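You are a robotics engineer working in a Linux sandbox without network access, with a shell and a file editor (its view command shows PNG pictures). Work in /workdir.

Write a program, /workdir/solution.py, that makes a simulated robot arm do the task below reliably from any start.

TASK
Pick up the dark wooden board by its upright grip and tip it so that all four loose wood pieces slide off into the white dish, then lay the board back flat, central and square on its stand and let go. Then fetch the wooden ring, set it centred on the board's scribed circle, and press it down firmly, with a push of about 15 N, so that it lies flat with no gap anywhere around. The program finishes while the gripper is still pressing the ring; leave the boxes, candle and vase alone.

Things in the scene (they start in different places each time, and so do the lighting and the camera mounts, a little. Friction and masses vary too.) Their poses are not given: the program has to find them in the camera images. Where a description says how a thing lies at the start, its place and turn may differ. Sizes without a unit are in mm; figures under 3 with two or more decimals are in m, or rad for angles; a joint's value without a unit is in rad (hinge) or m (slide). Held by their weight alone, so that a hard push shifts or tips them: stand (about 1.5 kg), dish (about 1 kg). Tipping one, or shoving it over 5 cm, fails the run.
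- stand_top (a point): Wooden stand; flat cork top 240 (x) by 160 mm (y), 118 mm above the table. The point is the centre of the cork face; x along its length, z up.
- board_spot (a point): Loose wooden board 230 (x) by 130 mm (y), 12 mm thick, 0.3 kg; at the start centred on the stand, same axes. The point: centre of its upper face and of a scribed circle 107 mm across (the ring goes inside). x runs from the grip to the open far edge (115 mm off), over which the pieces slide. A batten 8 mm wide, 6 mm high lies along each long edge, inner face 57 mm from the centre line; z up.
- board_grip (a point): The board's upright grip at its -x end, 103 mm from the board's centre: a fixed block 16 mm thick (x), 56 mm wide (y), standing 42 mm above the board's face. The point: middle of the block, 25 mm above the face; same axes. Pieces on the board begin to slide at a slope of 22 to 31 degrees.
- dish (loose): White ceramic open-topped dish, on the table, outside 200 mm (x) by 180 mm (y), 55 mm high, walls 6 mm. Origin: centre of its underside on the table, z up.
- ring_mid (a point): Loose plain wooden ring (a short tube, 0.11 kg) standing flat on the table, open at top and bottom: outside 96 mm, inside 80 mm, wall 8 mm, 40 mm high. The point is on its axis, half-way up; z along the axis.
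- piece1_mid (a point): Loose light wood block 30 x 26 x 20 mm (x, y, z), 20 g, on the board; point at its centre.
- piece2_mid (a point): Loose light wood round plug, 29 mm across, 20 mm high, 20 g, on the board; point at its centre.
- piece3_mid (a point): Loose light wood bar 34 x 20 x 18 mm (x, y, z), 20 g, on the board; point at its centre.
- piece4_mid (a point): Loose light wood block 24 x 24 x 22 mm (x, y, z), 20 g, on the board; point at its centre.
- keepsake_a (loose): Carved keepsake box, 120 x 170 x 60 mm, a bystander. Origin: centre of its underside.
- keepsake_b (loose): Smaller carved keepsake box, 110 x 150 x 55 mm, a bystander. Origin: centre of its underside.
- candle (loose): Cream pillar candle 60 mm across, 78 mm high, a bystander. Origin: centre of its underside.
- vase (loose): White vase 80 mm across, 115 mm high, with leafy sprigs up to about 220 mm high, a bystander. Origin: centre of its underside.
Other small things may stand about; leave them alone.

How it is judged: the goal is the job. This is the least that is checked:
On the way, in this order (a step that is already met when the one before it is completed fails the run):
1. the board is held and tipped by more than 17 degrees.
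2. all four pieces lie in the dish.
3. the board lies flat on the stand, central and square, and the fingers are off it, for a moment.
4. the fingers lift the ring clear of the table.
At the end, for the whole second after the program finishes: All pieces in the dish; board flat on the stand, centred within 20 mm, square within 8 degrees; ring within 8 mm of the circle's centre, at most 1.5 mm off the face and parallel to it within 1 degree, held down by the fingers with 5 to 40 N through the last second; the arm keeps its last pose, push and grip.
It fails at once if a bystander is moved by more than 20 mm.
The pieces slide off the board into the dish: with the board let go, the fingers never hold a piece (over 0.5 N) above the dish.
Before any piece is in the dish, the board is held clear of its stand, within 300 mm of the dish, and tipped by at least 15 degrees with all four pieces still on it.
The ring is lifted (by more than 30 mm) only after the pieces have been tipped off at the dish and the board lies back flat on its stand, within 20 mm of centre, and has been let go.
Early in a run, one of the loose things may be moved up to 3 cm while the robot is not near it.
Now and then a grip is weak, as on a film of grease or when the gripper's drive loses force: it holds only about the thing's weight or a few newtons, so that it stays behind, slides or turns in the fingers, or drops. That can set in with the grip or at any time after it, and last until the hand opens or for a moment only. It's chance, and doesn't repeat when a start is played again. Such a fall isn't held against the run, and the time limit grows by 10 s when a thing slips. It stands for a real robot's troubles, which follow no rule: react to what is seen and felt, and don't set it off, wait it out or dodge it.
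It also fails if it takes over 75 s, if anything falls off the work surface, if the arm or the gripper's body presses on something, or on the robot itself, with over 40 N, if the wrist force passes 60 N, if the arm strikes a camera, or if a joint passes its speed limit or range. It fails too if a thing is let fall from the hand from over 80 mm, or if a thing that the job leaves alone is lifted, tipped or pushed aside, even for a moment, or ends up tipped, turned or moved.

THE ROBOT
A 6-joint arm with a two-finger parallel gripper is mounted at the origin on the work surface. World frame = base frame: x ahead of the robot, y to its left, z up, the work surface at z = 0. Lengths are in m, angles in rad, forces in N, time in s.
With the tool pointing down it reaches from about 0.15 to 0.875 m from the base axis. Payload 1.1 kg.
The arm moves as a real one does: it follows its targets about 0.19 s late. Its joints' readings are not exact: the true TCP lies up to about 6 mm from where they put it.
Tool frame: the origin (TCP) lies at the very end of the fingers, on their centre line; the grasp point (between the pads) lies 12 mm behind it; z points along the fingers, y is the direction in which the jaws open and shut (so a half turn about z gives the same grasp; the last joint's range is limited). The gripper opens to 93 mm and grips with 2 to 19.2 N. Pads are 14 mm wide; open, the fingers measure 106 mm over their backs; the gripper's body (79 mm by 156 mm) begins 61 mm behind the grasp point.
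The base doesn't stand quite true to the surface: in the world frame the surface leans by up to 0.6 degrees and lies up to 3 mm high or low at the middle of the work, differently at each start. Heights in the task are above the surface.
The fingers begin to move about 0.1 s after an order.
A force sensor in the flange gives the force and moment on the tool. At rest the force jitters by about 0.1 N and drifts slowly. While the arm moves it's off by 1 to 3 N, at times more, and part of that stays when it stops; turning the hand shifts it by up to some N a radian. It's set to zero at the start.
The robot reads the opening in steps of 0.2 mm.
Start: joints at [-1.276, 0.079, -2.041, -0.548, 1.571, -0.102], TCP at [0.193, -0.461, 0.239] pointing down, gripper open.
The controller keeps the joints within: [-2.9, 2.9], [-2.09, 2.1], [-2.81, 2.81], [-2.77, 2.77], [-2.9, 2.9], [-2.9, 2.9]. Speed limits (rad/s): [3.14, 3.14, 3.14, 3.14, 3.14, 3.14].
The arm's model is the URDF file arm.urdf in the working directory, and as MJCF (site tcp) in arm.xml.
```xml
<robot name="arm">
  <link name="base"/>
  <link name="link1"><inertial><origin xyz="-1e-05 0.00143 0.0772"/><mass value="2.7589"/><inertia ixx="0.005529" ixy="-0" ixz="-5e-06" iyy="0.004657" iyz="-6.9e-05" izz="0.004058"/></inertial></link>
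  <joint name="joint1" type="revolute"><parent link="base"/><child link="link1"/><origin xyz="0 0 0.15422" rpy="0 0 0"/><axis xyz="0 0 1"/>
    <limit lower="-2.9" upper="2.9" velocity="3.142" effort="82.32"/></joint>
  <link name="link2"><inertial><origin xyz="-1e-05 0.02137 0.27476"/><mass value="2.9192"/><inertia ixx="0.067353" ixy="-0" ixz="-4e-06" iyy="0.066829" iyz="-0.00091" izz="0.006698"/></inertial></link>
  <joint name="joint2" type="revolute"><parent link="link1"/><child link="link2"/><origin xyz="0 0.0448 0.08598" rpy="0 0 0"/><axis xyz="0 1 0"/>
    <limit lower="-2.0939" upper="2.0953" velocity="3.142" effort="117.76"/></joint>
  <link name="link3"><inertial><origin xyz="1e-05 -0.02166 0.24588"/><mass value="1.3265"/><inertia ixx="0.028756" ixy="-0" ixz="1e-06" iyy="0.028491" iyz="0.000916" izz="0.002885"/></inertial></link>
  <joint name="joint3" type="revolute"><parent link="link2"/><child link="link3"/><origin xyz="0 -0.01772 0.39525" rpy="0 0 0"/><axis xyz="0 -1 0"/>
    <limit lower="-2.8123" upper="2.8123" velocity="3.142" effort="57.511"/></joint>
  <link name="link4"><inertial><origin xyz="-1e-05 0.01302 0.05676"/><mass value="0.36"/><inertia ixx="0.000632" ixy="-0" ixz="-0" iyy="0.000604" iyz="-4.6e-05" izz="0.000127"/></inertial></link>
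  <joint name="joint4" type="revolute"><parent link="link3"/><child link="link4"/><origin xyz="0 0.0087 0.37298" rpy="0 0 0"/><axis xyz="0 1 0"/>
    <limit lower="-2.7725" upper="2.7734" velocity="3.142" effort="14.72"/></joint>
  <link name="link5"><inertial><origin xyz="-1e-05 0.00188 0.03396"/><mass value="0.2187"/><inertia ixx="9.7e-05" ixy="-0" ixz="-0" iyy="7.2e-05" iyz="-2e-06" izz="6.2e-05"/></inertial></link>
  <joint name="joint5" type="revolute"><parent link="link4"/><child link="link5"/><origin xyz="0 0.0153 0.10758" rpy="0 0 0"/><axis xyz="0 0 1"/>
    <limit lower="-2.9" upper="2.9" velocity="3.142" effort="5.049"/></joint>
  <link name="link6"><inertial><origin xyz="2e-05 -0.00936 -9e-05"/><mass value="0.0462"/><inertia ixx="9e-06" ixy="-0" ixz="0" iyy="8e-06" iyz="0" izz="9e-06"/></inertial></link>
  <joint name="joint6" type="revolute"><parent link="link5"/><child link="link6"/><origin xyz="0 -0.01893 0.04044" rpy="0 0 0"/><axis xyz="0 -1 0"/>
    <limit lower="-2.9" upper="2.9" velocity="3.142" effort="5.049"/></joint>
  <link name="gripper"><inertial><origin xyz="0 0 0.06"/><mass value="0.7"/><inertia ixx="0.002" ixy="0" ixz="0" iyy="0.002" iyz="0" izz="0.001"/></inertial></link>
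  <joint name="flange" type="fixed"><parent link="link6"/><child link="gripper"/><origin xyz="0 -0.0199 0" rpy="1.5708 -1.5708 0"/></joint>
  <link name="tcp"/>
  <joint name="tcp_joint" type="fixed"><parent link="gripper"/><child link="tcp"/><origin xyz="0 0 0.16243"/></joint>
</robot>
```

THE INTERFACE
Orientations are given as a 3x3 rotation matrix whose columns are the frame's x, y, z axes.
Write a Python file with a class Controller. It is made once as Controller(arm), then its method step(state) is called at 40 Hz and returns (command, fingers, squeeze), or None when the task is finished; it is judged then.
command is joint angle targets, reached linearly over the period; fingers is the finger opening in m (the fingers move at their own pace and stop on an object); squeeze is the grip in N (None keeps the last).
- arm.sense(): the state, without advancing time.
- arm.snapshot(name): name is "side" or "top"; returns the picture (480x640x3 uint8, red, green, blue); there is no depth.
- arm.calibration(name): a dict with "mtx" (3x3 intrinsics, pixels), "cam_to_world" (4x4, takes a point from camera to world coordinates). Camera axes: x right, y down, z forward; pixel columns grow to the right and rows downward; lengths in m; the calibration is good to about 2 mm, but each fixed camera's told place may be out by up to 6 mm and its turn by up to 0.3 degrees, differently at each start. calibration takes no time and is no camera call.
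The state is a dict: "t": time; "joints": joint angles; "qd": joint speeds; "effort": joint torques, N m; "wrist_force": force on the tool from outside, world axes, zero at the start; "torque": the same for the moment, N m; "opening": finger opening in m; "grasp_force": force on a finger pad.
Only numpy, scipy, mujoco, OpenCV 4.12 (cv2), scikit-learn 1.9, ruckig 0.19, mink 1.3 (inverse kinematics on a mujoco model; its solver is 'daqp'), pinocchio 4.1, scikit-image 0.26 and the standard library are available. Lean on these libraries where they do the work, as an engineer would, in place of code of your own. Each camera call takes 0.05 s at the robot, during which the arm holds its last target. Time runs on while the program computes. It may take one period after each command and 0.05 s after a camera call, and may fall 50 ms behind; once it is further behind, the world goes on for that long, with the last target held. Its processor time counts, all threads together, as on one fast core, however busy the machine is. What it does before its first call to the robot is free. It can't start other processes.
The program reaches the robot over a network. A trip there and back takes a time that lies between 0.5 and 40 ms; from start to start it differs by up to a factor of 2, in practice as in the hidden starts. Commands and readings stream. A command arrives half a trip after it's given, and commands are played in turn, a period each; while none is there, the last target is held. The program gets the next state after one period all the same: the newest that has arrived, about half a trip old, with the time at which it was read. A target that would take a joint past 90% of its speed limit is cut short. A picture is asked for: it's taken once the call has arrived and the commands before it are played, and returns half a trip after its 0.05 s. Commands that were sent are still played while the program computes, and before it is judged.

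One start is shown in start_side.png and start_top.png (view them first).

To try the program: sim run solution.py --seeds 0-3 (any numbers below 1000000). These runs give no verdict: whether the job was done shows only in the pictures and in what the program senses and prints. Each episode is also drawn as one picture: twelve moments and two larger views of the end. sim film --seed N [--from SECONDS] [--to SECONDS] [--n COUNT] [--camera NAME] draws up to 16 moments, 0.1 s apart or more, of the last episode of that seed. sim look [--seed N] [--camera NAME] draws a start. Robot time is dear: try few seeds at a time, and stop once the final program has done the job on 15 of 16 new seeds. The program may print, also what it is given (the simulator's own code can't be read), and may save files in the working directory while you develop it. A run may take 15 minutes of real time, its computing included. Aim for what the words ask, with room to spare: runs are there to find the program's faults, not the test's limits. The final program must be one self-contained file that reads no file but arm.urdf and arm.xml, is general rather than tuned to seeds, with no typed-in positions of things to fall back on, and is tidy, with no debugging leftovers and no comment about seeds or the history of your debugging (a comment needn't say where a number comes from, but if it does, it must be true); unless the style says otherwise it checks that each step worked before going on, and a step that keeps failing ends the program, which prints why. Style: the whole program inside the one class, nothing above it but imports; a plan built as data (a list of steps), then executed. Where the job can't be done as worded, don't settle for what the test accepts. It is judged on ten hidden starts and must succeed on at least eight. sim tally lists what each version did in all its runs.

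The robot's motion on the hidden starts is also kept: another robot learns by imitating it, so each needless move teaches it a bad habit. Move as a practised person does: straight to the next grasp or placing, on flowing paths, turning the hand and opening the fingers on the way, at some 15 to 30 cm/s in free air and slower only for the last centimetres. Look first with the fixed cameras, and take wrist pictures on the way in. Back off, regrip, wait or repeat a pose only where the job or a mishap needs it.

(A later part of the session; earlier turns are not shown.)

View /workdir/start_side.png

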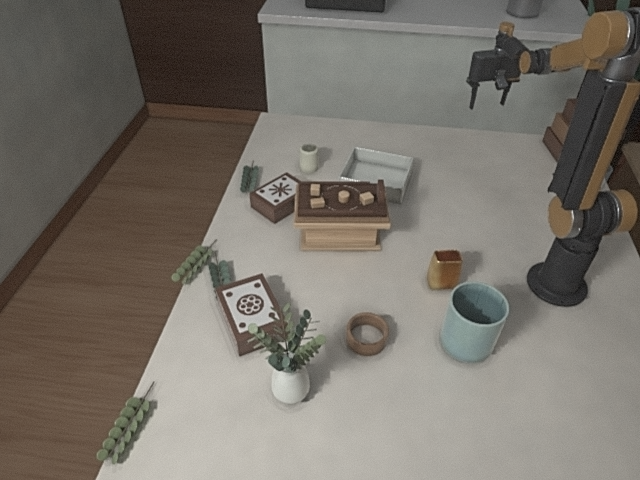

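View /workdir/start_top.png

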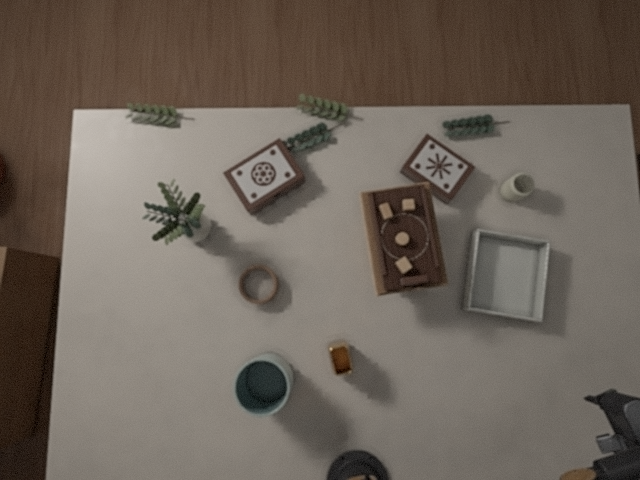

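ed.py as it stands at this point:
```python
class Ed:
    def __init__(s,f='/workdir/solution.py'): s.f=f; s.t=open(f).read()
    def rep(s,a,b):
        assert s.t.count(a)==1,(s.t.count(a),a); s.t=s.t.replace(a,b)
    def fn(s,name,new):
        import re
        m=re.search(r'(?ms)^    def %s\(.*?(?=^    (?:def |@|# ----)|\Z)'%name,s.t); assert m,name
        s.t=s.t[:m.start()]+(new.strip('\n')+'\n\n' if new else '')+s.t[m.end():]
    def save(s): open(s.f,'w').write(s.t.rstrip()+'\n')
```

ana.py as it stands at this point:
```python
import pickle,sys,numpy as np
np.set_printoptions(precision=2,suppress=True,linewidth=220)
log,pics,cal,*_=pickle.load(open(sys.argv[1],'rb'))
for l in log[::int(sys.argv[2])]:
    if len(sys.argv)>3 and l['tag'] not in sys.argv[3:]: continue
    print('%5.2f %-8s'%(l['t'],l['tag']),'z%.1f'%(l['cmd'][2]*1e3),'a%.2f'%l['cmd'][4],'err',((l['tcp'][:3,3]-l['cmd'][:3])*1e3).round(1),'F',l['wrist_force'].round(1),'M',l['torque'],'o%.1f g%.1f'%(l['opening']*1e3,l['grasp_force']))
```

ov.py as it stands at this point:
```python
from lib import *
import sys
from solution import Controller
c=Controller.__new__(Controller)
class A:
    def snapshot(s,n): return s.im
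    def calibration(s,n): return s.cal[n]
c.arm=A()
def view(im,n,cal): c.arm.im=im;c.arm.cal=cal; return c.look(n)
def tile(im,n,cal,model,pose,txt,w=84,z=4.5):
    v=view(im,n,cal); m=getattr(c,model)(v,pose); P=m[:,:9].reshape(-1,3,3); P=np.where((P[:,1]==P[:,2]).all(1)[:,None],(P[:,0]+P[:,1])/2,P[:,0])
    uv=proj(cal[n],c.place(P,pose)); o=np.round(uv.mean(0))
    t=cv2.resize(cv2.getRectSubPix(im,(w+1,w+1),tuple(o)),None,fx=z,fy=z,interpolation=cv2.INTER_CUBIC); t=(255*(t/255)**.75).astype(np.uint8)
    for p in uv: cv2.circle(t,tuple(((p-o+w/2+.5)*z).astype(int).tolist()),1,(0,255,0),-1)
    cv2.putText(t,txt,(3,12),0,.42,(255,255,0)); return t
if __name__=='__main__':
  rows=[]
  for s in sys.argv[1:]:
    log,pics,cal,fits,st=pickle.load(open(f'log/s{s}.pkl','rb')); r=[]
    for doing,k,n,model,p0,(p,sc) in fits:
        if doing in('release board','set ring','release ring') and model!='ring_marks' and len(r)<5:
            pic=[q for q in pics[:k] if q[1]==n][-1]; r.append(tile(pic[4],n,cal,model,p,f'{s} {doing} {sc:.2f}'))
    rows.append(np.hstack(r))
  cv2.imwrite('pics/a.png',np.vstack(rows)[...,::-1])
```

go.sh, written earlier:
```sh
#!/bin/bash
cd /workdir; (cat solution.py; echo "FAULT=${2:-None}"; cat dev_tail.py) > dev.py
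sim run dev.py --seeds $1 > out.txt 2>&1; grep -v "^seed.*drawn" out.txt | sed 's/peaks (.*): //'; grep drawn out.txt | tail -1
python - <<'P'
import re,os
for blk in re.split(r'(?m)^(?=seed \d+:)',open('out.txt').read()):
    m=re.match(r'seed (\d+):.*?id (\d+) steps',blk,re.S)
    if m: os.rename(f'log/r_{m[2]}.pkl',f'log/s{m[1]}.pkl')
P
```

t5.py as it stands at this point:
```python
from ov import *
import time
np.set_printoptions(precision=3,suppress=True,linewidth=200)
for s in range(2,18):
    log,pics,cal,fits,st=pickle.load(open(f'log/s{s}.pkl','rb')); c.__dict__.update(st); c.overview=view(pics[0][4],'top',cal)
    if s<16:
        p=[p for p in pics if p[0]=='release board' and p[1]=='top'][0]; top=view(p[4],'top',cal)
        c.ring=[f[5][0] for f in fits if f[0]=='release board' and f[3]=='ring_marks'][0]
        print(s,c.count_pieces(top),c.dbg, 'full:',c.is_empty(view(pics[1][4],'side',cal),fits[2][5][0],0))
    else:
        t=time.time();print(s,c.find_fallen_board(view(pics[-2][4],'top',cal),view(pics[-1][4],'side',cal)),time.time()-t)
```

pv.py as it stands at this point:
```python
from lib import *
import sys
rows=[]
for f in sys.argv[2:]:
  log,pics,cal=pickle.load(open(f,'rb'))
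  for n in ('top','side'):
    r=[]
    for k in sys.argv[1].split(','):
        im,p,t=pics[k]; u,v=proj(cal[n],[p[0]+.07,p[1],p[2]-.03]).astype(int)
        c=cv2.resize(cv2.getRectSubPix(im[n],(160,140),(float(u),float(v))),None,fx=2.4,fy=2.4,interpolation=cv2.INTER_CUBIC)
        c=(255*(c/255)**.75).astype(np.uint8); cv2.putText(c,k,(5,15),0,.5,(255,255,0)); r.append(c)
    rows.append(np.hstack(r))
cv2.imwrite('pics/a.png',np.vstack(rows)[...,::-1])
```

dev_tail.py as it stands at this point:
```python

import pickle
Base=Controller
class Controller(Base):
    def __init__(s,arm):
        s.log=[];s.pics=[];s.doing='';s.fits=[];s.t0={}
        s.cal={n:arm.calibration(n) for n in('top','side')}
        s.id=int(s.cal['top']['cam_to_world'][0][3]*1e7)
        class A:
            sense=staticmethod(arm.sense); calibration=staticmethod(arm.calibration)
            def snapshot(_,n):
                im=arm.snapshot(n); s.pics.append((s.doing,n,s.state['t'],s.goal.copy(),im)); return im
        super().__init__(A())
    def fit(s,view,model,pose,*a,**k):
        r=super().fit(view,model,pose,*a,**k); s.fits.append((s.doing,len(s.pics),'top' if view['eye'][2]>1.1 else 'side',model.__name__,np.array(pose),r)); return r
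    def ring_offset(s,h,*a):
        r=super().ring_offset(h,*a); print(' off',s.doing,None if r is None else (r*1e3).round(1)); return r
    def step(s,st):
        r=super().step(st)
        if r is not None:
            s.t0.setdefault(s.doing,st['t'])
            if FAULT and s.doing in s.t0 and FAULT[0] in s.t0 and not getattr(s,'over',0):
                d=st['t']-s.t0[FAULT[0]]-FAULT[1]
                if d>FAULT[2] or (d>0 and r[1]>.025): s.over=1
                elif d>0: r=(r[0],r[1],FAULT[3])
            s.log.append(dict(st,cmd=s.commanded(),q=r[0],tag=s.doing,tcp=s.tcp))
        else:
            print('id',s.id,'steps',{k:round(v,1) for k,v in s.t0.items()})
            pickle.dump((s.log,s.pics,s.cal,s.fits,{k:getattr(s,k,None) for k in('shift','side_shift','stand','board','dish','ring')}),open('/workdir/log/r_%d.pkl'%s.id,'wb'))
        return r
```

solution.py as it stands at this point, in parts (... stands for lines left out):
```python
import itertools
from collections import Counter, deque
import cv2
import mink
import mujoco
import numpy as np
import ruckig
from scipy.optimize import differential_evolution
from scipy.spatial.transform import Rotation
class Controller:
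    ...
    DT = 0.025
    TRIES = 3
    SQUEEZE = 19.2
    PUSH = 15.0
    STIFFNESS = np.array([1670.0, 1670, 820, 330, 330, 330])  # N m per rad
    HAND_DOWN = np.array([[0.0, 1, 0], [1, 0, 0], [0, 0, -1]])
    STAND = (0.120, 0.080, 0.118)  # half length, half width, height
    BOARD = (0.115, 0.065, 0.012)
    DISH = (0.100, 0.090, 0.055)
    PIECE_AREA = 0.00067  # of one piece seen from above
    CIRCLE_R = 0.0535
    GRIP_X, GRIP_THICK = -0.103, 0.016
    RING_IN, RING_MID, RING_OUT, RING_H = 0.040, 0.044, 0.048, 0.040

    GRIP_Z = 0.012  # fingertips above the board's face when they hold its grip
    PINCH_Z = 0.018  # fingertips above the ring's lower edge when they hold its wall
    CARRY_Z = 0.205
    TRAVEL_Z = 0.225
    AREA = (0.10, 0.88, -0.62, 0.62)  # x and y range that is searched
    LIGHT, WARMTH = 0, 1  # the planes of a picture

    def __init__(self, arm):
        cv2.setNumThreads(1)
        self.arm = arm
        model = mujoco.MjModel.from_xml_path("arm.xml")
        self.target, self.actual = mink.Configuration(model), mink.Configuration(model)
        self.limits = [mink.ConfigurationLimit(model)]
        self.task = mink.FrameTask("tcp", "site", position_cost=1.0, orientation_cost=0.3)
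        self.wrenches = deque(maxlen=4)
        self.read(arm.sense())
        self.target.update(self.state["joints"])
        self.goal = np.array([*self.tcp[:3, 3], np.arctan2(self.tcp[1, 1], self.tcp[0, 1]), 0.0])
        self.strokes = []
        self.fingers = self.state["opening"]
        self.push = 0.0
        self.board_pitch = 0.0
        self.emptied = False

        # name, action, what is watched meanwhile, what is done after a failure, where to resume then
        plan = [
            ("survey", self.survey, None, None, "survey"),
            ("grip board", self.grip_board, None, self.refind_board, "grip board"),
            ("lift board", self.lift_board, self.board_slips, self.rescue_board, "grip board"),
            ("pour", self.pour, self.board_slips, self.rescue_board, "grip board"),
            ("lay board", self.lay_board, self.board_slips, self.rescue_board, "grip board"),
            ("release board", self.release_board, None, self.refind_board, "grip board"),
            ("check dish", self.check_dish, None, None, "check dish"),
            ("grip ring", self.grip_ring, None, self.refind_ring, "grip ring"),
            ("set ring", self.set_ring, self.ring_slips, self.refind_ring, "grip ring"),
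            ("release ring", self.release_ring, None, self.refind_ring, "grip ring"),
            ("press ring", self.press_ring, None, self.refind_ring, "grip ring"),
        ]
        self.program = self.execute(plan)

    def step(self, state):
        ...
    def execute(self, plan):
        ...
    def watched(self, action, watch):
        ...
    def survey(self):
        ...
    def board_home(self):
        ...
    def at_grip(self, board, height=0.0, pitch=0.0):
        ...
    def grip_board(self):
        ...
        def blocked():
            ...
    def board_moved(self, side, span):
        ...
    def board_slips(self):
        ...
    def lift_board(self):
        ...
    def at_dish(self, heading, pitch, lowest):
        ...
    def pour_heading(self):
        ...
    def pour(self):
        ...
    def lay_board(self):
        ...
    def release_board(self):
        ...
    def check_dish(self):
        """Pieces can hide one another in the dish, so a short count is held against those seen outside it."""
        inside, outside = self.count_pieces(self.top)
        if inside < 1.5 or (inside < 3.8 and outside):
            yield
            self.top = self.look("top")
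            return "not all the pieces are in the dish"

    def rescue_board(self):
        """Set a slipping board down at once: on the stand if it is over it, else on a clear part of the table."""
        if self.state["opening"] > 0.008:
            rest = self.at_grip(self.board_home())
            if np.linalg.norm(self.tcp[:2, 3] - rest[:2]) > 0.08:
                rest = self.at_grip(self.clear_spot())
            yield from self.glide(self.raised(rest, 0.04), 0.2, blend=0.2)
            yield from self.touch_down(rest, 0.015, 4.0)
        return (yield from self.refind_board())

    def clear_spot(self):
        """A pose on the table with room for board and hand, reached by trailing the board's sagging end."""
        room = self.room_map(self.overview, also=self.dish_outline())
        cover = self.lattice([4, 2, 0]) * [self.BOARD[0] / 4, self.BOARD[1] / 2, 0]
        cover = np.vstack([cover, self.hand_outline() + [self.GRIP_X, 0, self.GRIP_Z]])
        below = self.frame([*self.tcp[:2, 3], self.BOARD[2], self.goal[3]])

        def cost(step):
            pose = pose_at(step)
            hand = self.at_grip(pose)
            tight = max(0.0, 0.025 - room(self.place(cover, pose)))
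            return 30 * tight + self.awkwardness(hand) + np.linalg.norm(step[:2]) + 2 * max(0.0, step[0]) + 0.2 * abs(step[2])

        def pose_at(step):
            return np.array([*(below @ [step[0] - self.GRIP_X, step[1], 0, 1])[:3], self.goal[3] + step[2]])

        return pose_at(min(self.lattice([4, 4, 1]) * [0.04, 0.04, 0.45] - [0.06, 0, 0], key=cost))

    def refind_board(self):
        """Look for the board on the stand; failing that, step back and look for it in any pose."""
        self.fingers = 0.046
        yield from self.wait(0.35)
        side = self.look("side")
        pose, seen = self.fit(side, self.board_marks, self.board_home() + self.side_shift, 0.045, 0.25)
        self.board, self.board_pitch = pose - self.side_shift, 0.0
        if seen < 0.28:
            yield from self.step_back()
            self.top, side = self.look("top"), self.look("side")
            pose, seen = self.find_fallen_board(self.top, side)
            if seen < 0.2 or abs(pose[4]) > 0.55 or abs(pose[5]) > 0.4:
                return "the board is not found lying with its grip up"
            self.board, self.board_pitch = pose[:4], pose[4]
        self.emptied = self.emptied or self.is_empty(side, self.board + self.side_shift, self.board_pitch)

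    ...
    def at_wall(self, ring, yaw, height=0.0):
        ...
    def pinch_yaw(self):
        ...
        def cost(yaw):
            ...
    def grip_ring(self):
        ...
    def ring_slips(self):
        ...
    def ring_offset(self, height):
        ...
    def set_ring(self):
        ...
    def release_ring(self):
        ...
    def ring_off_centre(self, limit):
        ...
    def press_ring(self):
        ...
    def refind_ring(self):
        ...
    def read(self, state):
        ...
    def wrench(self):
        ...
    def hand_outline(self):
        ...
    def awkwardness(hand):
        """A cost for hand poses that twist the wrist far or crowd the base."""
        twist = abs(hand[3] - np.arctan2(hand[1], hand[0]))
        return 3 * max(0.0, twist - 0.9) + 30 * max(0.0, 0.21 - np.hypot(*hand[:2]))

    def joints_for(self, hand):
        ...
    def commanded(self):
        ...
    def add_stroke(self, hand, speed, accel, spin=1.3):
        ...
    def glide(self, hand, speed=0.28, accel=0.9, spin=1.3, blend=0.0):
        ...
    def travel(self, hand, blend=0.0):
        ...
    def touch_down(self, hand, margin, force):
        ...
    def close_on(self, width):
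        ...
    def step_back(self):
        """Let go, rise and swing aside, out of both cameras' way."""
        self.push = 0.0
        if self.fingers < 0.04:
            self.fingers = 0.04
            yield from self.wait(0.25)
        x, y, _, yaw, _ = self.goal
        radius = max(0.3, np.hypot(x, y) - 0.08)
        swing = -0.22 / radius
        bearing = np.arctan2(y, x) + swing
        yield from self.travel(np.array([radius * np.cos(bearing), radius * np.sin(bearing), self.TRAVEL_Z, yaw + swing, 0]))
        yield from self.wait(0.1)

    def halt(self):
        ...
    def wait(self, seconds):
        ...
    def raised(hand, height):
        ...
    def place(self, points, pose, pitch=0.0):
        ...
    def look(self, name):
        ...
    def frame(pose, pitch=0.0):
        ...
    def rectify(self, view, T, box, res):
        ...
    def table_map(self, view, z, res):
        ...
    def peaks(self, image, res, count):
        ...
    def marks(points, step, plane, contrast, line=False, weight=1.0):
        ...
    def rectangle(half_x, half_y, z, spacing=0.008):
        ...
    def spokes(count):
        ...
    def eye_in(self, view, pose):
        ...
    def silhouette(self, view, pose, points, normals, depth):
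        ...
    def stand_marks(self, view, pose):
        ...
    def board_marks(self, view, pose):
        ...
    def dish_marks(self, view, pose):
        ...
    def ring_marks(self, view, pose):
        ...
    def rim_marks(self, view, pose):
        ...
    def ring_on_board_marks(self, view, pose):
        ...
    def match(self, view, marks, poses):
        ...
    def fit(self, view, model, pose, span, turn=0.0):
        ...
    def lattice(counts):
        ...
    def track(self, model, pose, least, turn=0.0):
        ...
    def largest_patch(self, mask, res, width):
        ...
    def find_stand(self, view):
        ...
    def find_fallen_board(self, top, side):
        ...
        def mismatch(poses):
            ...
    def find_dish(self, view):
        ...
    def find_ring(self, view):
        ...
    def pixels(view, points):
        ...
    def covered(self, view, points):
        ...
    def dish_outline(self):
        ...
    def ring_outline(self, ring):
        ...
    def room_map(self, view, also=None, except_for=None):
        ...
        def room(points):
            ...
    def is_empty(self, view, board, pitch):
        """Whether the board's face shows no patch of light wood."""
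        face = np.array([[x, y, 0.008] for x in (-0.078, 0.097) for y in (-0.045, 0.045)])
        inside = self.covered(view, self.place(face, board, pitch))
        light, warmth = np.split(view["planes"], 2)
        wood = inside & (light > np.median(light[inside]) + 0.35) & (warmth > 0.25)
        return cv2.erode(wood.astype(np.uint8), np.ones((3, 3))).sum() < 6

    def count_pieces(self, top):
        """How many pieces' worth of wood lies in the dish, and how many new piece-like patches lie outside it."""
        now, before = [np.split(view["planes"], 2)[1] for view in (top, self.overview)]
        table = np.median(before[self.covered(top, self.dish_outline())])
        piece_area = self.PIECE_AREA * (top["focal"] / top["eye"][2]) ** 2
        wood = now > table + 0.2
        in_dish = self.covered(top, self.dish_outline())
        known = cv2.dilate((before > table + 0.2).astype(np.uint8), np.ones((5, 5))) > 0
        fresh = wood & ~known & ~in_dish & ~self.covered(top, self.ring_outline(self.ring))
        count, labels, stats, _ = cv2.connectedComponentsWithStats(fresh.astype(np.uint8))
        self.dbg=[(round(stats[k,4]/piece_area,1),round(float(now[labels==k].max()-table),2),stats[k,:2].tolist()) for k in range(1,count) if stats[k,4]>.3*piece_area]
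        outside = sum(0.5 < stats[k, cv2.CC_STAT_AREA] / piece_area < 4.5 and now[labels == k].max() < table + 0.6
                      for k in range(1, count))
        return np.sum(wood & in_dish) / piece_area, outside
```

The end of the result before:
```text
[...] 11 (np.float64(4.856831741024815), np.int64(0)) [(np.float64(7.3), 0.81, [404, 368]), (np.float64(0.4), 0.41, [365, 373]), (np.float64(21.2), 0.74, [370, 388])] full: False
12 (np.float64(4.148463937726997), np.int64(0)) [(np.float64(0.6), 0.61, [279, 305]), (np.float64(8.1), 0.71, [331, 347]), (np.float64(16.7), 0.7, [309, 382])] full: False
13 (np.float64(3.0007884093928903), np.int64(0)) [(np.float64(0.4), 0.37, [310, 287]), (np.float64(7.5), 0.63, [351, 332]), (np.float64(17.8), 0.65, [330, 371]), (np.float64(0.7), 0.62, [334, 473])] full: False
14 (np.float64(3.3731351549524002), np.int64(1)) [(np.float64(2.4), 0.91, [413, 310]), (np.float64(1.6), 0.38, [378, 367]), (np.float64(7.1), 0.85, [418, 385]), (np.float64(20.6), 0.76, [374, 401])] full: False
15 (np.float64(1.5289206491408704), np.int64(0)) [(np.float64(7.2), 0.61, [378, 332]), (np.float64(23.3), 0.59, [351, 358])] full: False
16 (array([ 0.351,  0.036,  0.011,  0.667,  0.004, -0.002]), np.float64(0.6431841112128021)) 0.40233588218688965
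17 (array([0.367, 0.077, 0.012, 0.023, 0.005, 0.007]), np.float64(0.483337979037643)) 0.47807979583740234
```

```bash
cd /workdir; python - <<'E'
from ed import *
e=Ed()
e.fn('count_pieces','''
    def count_pieces(self, top):
        """How many pieces' worth of wood lies in the dish, and how many new piece-like patches lie outside it."""
        now, before = [np.split(view["planes"], 2)[1] for view in (top, self.overview)]
        in_dish = self.covered(top, self.dish_outline())
        white = np.median(now[in_dish])
        piece_area = self.PIECE_AREA * (top["focal"] / top["eye"][2]) ** 2
        known = cv2.dilate((before > white + 0.2).astype(np.uint8), np.ones((5, 5))) > 0
        known |= in_dish | self.covered(top, self.ring_outline(self.ring))
        links = np.vstack([self.actual.data.xpos, self.tcp[:3, 3]])
        for ends in zip(links, links[1:]):
            known |= self.covered(top, np.vstack([end + 0.11 * self.spokes(8) for end in ends]))
        areas = cv2.connectedComponentsWithStats(((now > white + 0.2) & ~known).astype(np.uint8))[2][1:, -1] / piece_area
        return np.sum(in_dish & (now > white + 0.15)) / piece_area, np.sum((areas > 0.6) & (areas < 5))
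''')
e.rep("inside < 1.5 or (inside < 3.8 and outside)","inside < 1.5 or (inside < 4.0 and outside)")
e.save()
E
sed -i 's/,c.dbg,/,/; s/^    if s<16:/    if s<16:\n        import mink,mujoco,collections; c.actual=mink.Configuration(mujoco.MjModel.from_xml_path("arm.xml")); c.wrenches=[]; c.read([l for l in log if l["tag"]=="release board"][0])/' t5.py; python t5.py | head -14
./go.sh 16 "('pour',3.3,99,2.0)"; ./go.sh 17 "('lay board',0.5,99,2.0)"; ./go.sh 18 "('lift board',0.0,99,2.0)"
```

```text
2 (np.float64(5.787467978140146), np.int64(0)) full: False
3 (np.float64(4.492692818857668), np.int64(0)) full: False
4 (np.float64(5.218880942564602), np.int64(0)) full: False
5 (np.float64(4.298775489378116), np.int64(0)) full: False
6 (np.float64(3.3137514518669446), np.int64(0)) full: False
7 (np.float64(5.347794386485621), np.int64(0)) full: False
8 (np.float64(2.381452121856722), np.int64(2)) full: False
9 (np.float64(6.202379058919301), np.int64(0)) full: False
10 (np.float64(5.821971900804588), np.int64(0)) full: False
11 (np.float64(5.48318847718235), np.int64(0)) full: False
12 (np.float64(5.022353435504838), np.int64(0)) full: False
13 (np.float64(4.429245905644985), np.int64(0)) full: False
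14 (np.float64(4.857718591413486), np.int64(0)) full: False
15 (np.float64(3.159769341557799), np.int64(0)) full: False
seed 16: ran (14.47 s, 0.13 s of it while the program computed)
  {'wrist_N': 25.64, 'joint_speed': 0.6}
  printed:
    8.4 s, pour: the board slips
    Stopped: the board is not found lying with its grip up.
    id 4032030 steps {'survey': 0.0, 'grip board': 0.3, 'lift board': 4.4, 'pour': 5.1}
1 run
seed 16 drawn, picture: /workdir/pics/film_43_16.png
seed 17: ran (37.66 s, 0.36 s of it while the program computed)
  {'wrist_N': 27.28, 'joint_speed': 0.58}
  printed:
    10.9 s, lay board: the board slips
     off set ring [-0.8 -0.4]
     off release ring [ 1.9 -0.8]
     off press ring [ 2.2 -2.3]
    Done after 36.1 s.
    id 4255957 steps {'survey': 0.0, 'grip board': 0.2, 'lift board': 4.4, 'pour': 5.0, 'lay board': 10.3, 'release board': 22.4, 'grip ring': 22.6, 'set ring': 25.9, 'release ring': 29.7, 'press ring': 29.8}
1 run
seed 17 drawn, picture: /workdir/pics/film_44_17.png
seed 18: ran (31.16 s, 0.23 s of it while the program computed)
  {'wrist_N': 15.68, 'joint_speed': 0.34}
  printed:
    4.8 s, lift board: the board slips
     off set ring [0.  3.4]
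     off release ring [1.5 0.8]
     off press ring [1.9 0.8]
    Done after 29.6 s.
    id 4004862 steps {'survey': 0.0, 'grip board': 0.2, 'lift board': 4.5, 'pour': 9.7, 'lay board': 14.5, 'release board': 17.4, 'grip ring': 17.5, 'set ring': 21.4, 'release ring': 25.6, 'press ring': 25.6}
1 run
seed 18 drawn, picture: /workdir/pics/film_45_18.png
```

```bash
cd /workdir; sim film --seed 16 --from 8.2 --to 13 --n 16; python ana.py log/s16.pkl 4 pour | sed -n '30,70p'; python - <<'E'
from ov import *
log,pics,cal,fits,st=pickle.load(open(f'log/s16.pkl','rb'))
cv2.imwrite('pics/a.png',np.hstack([p[4] for p in pics[-2:]])[...,::-1]); c.__dict__.update(st)
print(c.find_fallen_board(view(pics[-2][4],'top',cal),view(pics[-1][4],'side',cal)))
E
cp $(ls -t pics/part_*_16.png | head -1) pics/b.png
```

View /workdir/pics/a.png

View /workdir/pics/b.png

View /workdir/pics/film_44_17.png

```text
picture: /workdir/pics/part_2_16.png
 7.97 pour     z191.5 a0.47 err [-7.3 -1.6 -9.5] F [-1.2  5.3 -4.4] M [ 0.28 -0.07  0.03] o16.0 g19.3
 8.07 pour     z195.9 a0.49 err [-7.2 -1.5 -9.7] F [-0.8  5.4 -3.8] M [ 0.34 -0.15  0.03] o16.0 g19.2
 8.17 pour     z200.4 a0.52 err [-7.1 -1.5 -9.8] F [-1.1  5.4 -4. ] M [ 0.35 -0.14  0.01] o16.0 g19.2
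 8.27 pour     z204.8 a0.54 err [-7.  -1.5 -9.7] F [-0.7  5.6 -4. ] M [ 0.32 -0.23  0.02] o16.0 g19.2
 8.37 pour     z209.3 a0.57 err [-6.9 -1.3 -9.6] F [-0.8  5.3 -3.5] M [ 0.32 -0.23 -0.  ] o16.0 g19.2
 8.47 pour     z211.4 a0.58 err [-4.9 -0.8 -7.1] F [-0.8  6.  -3.1] M [ 0.4  -0.39 -0.02] o17.1 g2.1
 8.57 pour     z208.7 a0.57 err [ 0.7 -0.9 -0.2] F [-1.   5.5 -3.5] M [ 0.42 -0.35 -0.09] o20.5 g2.0
 8.67 pour     z200.2 a0.54 err [10.7 -2.9  9.9] F [-1.1  5.8 -2.5] M [ 0.39 -0.35 -0.05] o20.4 g2.0
 8.77 pour     z187.1 a0.48 err [22.2 -5.4 21. ] F [ 0.7  5.  -2.1] M [ 0.37 -0.44 -0.01] o20.2 g1.9
 8.87 pour     z173.2 a0.43 err [28.8 -7.2 27.3] F [ 1.2  4.7 -2.2] M [ 0.36 -0.42 -0.01] o19.6 g2.0
 8.97 pour     z159.4 a0.38 err [31.4 -7.8 30.1] F [ 0.   5.4 -2.3] M [ 0.37 -0.34 -0.01] o19.0 g2.0
 9.07 pour     z145.6 a0.32 err [32.4 -7.9 31.1] F [ 0.6  6.6 -2.7] M [ 0.37 -0.33 -0.01] o18.8 g2.2
 9.17 pour     z131.7 a0.27 err [32.8 -7.7 31.5] F [-0.3  5.6 -1.3] M [ 0.35 -0.34 -0.  ] o19.8 g2.5
 9.27 pour     z117.9 a0.21 err [33.  -7.4 31.6] F [-0.2  4.9 -2.5] M [ 0.38 -0.31 -0.01] o21.2 g2.6
 9.37 pour     z104.1 a0.16 err [33.4 -6.9 32.1] F [-0.5  5.1 -1.7] M [ 0.31 -0.27 -0.02] o22.1 g3.3
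 9.47 pour     z90.2 a0.10 err [33.6 -6.2 32.3] F [-0.3  6.9 -0.9] M [ 0.39 -0.17  0.01] o22.8 g2.6
 9.57 pour     z76.9 a0.05 err [33.1 -5.7 31.8] F [-0.6  5.3 -1.1] M [ 0.15 -0.16  0.04] o22.9 g3.1
 9.67 pour     z67.5 a0.01 err [29.  -0.9 29.6] F [-1.3  5.3 -1.3] M [ 0.25 -0.05  0.09] o22.0 g2.2
 9.77 pour     z61.9 a0.00 err [19.2  6.9 24.4] F [-0.7  5.1 -2.6] M [0.28 0.04 0.04] o23.2 g2.8
 9.87 pour     z53.1 a0.00 err [ 9.  13.5 23.9] F [-0.7  5.7 -1.9] M [0.3  0.08 0.11] o24.3 g1.9
 9.97 pour     z43.4 a0.00 err [ 3.2 17.9 26. ] F [-1.6  5.7 -1.6] M [0.25 0.13 0.08] o24.3 g2.2
10.07 pour     z39.2 a0.00 err [ 1.2 21.1 21.2] F [-1.3  4.9 -1.8] M [0.27 0.11 0.11] o23.9 g2.1
10.17 pour     z38.5 a0.00 err [ 0.4 22.4 11.9] F [-1.5  5.2 -2.6] M [0.25 0.12 0.12] o23.1 g2.0
10.27 pour     z37.0 a0.00 err [ 0.1 22.5  7.1] F [-1.5  5.5 -2.1] M [0.27 0.1  0.12] o22.6 g2.0
10.37 pour     z35.4 a0.00 err [ 0.2 23.   6. ] F [-1.4  5.7 -1.7] M [0.28 0.1  0.13] o22.6 g2.0
10.47 pour     z33.8 a0.00 err [ 0.1 23.1  5.6] F [-1.2  5.7 -1.5] M [0.28 0.08 0.14] o22.4 g2.1
10.57 pour     z32.2 a0.00 err [ 0.1 22.9  5.1] F [-1.7  5.3 -1.5] M [0.29 0.08 0.12] o22.4 g2.1
10.67 pour     z36.4 a0.00 err [ 0.  23.3 -0.9] F [-2.8  4.5  4.9] M [0.05 0.31 0.1 ] o22.4 g2.1
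10.77 pour     z36.4 a0.00 err [ 0.2 24.2 -1.1] F [-2.4  2.2 20.5] M [-0.48  0.28 -0.09] o21.6 g17.5
10.87 pour     z36.4 a0.00 err [-0.1 22.2 -1. ] F [-2.   6.1  0.8] M [0.31 0.07 0.17] o38.7 g0.0
10.97 pour     z36.4 a0.00 err [-0.1 22.3  0.3] F [-1.8  6.   0.5] M [0.3  0.07 0.18] o45.0 g0.0
11.20 pour     z37.6 a0.00 err [-0.1 22.2 -0.3] F [-1.2  6.2 -0.4] M [0.31 0.08 0.16] o46.0 g0.0
11.30 pour     z45.5 a0.00 err [-0.1 22.1 -8.1] F [-1.2  6.1 -0.5] M [0.3  0.06 0.15] o46.0 g0.0
11.40 pour     z62.4 a0.00 err [ -0.3  21.2 -23.2] F [-0.8  6.4 -1.2] M [0.31 0.06 0.16] o46.0 g0.0
11.50 pour     z87.4 a0.00 err [ -0.5  19.6 -40.4] F [-1.4  6.  -1.8] M [0.29 0.07 0.16] o46.0 g0.0
11.60 pour     z115.3 a0.00 err [ -0.5  17.1 -51.7] F [-1.5  5.9 -1.8] M [0.33 0.12 0.16] o46.0 g0.0
11.70 pour     z143.3 a0.00 err [ -0.2  12.8 -56.4] F [-0.8  5.6 -0.7] M [0.29 0.07 0.16] o46.0 g0.0
11.80 pour     z171.3 a0.00 err [ -0.2   6.2 -60.6] F [-0.9  5.3 -1. ] M [0.23 0.08 0.14] o46.0 g0.0
11.90 pour     z196.9 a0.00 err [ -0.1   3.1 -61.2] F [-0.4  6.4  0.3] M [0.27 0.07 0.16] o46.0 g0.0
12.00 pour     z214.7 a0.00 err [ -0.4   2.6 -52.2] F [-2.   6.4  0.1] M [0.26 0.07 0.16] o46.0 g0.0
12.10 pour     z223.4 a0.00 err [ -6.2   2.8 -36.1] F [-0.7  6.4 -0.1] M [0.26 0.06 0.16] o46.0 g0.0
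(None, 0.0)
```

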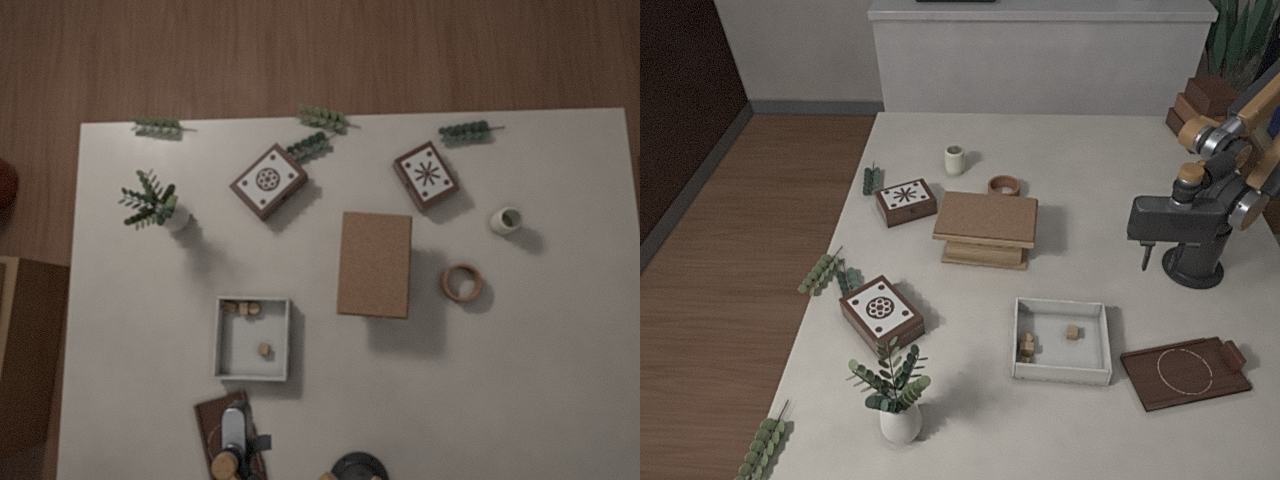

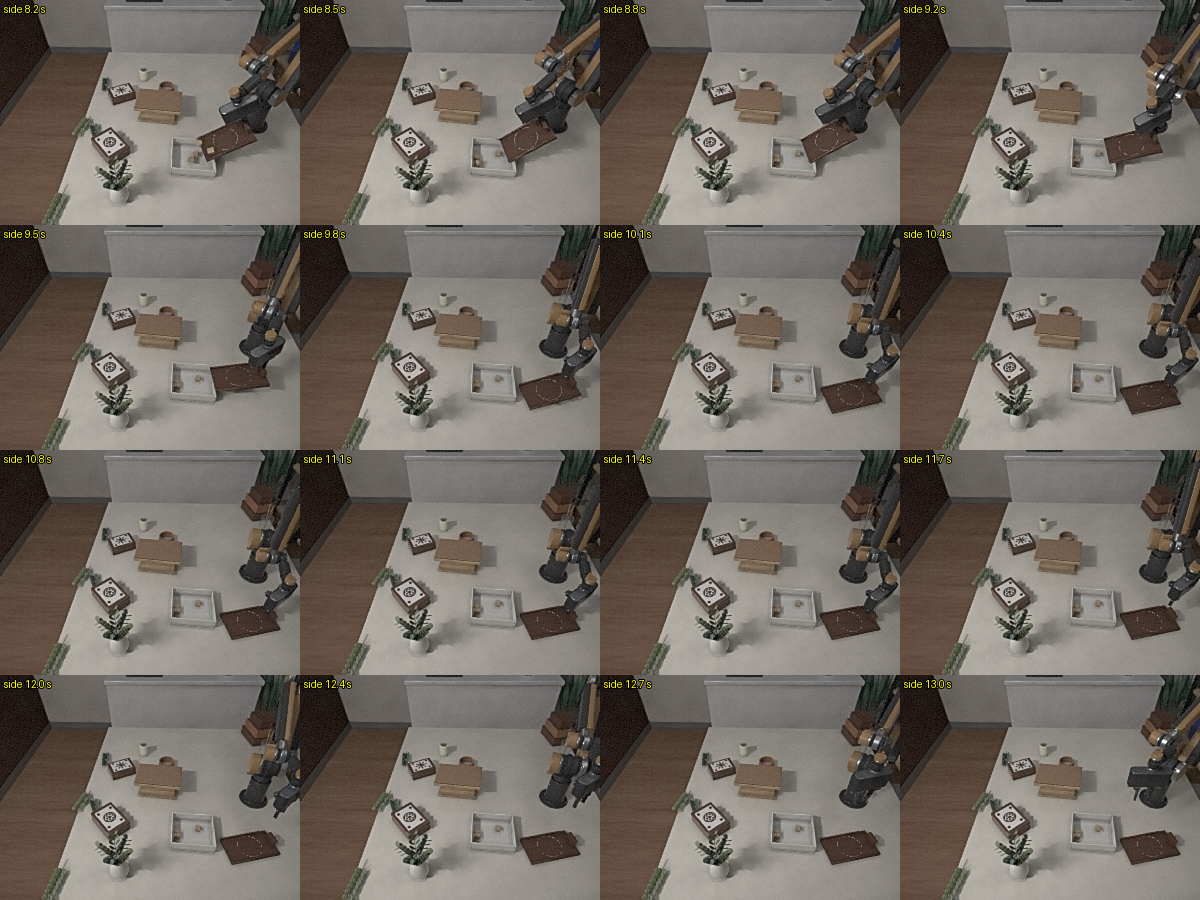

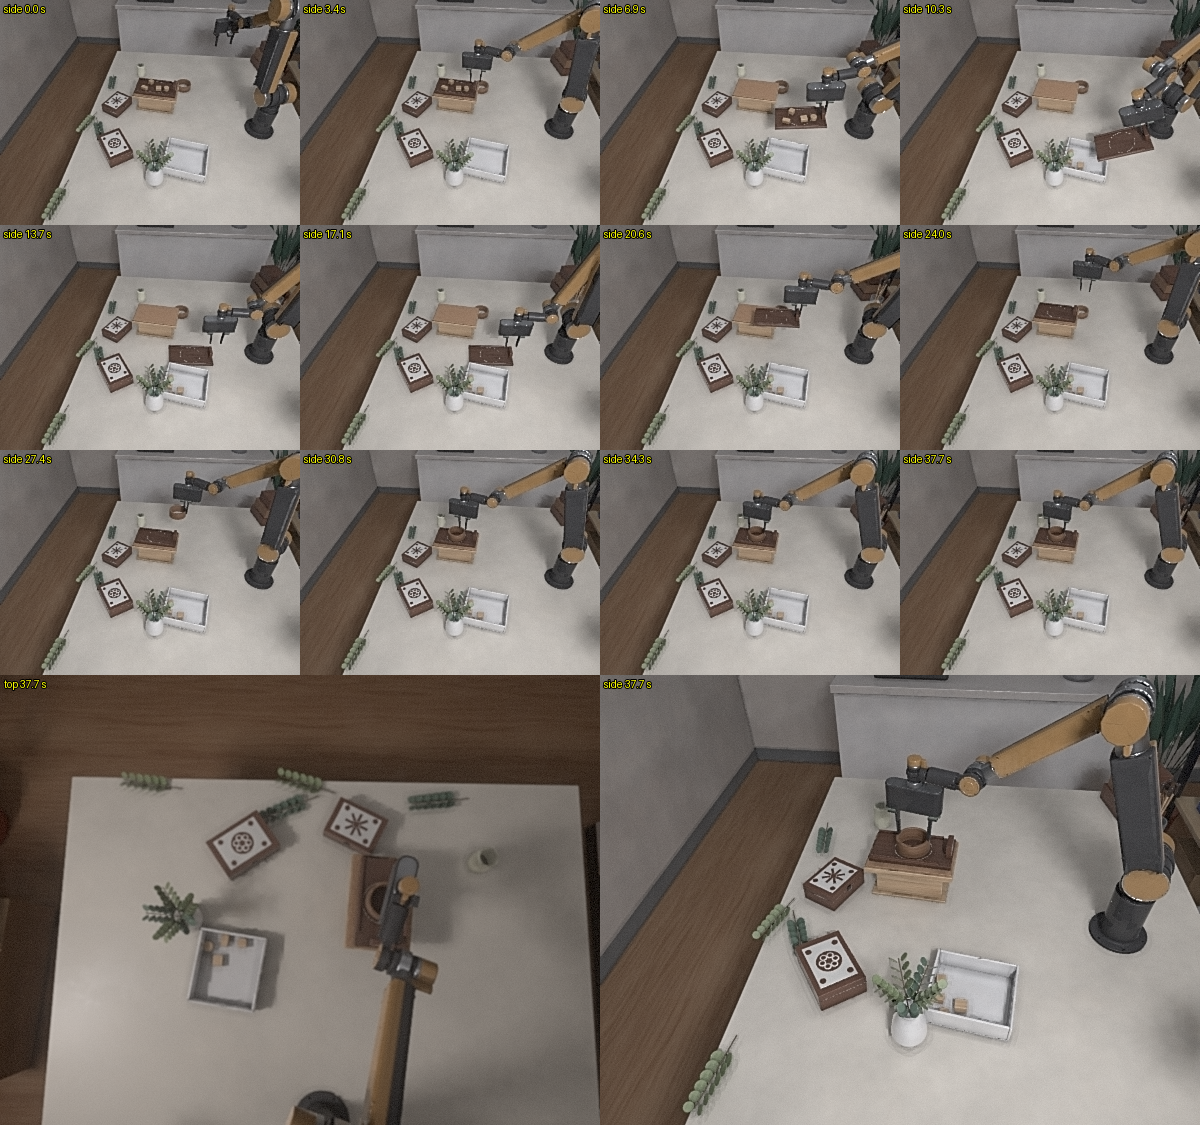

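```bash
cd /workdir; python - <<'E'
import pickle,numpy as np
log=pickle.load(open('log/s16.pkl','rb'))[0]
l=[l for l in log if l['t']>10.5][0]; print(l['cmd'].round(3),l['q'].round(2))
from ed import *
e=Ed()
e.rep("AREA = (0.10,","AREA = (0.06,")
e.fn('rescue_board','''
    def rescue_board(self):
        """Set a slipping board down at once: on the stand if it is over it, else on a clear part of the table."""
        spot = self.board_home()
        if self.state["opening"] > 0.008:
            if np.linalg.norm(self.tcp[:2, 3] - self.at_grip(spot)[:2]) > 0.08:
                spot = self.clear_spot()
            yield from self.glide(self.at_grip(spot, 0.04), 0.2, blend=0.2)
            yield from self.touch_down(self.at_grip(spot), 0.015, 4.0)
        return (yield from self.refind_board(spot))
''')
e.fn('clear_spot','''
    def clear_spot(self):
        """A pose on the table with room for board and hand, reached by trailing the board's sagging end."""
        room = self.room_map(self.overview, also=self.dish_outline())
        cover = self.lattice([4, 2, 0]) * [self.BOARD[0] / 4, self.BOARD[1] / 2, 0]
        cover = np.vstack([cover, self.hand_outline() + [self.GRIP_X, 0, self.GRIP_Z]])
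        below = [*self.tcp[:2, 3], self.BOARD[2], self.goal[3]]
        options = []
        for ahead, aside, turn in self.lattice([4, 5, 1]) * [0.04, 0.04, 0.45] - [0.06, 0, 0]:
            pose = np.array([*self.place([ahead - self.GRIP_X, aside, 0], below), self.goal[3] + turn])
            tight = max(0.0, 0.025 - room(self.place(cover, pose)))
            effort = np.hypot(ahead, aside) + 2 * max(0.0, ahead) + 0.2 * abs(turn)
            options.append((30 * tight + self.awkwardness(self.at_grip(pose)) + effort, pose))
        return min(options, key=lambda option: option[0])[1]
''')
e.rep('''    def refind_board(self):
        """Look for the board on the stand; failing that, step back and look for it in any pose."""
''','''    def refind_board(self, spot=None):
        """Look for the board where it was put down; failing that, step back and look for it in any pose."""
        spot = self.board_home() if spot is None else spot
''')
e.rep("self.board_home() + self.side_shift, 0.045, 0.25)","spot + self.side_shift, 0.045, 0.25)")
e.rep("return 3 * max(0.0, twist - 0.9) + 30","return 6 * max(0.0, twist - 0.9) + 30")
e.rep('''        radius = max(0.3, np.hypot(x, y) - 0.08)
        swing = -0.22 / radius
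        bearing = np.arctan2(y, x) + swing
        yield from self.travel(np.array([radius * np.cos(bearing), radius * np.sin(bearing), self.TRAVEL_Z, yaw + swing, 0]))
''','''        x, y = max(x - 0.08, 0.28), max(y - 0.24, self.AREA[2])
        yaw = np.clip(yaw, np.arctan2(y, x) - 2.6, np.arctan2(y, x) + 0.9)
        yield from self.travel(np.array([x, y, self.TRAVEL_Z, yaw, 0.0]))
''')
e.rep("rise and swing aside","rise and move aside")
e.save()
d=open('dev_tail.py').read()
d=d.replace("elif d>0: r=(r[0],r[1],FAULT[3])","elif d>0: r=(r[0],r[1],FAULT[3]) if FAULT[3]>0 else (r[0],-FAULT[3],r[2])")
open('dev_tail.py','w').write(d)
E
./go.sh 16 "('pour',3.3,99,2.0)"; ./go.sh 19 "('set ring',0.45,0.25,-0.013)"; ./go.sh 20 "('pour',3.9,0.25,2.0)"
```

```text
[-0.001  0.248  0.033  0.673  0.   ] [ 1.39  0.32 -2.81 -1.51  1.56 -0.85]
seed 16: ran (37.63 s, 0.23 s of it while the program computed)
  {'wrist_N': 40.31, 'joint_speed': 0.54}
  printed:
    5.0 s, lift board: the board did not come up with the hand
    12.7 s, pour: the board slips
     off set ring [ -1.1 -10.9]
     off release ring [1.1 0.8]
     off press ring [0.4 1.1]
    Done after 36.1 s.
    id 4032030 steps {'survey': 0.0, 'grip board': 0.2, 'lift board': 4.4, 'pour': 9.3, 'lay board': 19.0, 'release board': 22.6, 'grip ring': 22.7, 'set ring': 26.2, 'release ring': 30.3, 'press ring': 30.4}
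1 run
seed 16 drawn, picture: /workdir/pics/film_46_16.png
seed 19: ran (32.4 s, 0.15 s of it while the program computed)
  {'wrist_N': 15.11, 'joint_speed': 0.39}
  printed:
    17.4 s, set ring: the ring slipped out
     off set ring [-1.9  4.5]
     off release ring [2.6 0. ]
     off press ring [3.4 0.4]
    Done after 30.9 s.
    id 4167765 steps {'survey': 0.0, 'grip board': 0.2, 'lift board': 4.4, 'pour': 5.1, 'lay board': 9.6, 'release board': 12.3, 'grip ring': 12.5, 'set ring': 16.4, 'release ring': 26.3, 'press ring': 26.4}
1 run
seed 19 drawn, picture: /workdir/pics/film_47_19.png
seed 20: ran (34.33 s, 0.21 s of it while the program computed)
  {'wrist_N': 16.33, 'joint_speed': 0.6}
  printed:
    9.1 s, pour: the board slips
     off set ring [-0.4 -4.5]
     off release ring [ 1.1 -1.9]
     off press ring [ 2.3 -0.4]
    Done after 32.8 s.
    id 4151976 steps {'survey': 0.0, 'grip board': 0.2, 'lift board': 4.5, 'pour': 5.1, 'lay board': 16.4, 'release board': 19.4, 'grip ring': 19.6, 'set ring': 23.9, 'release ring': 28.4, 'press ring': 28.5}
1 run
seed 20 drawn, picture: /workdir/pics/film_48_20.png
```

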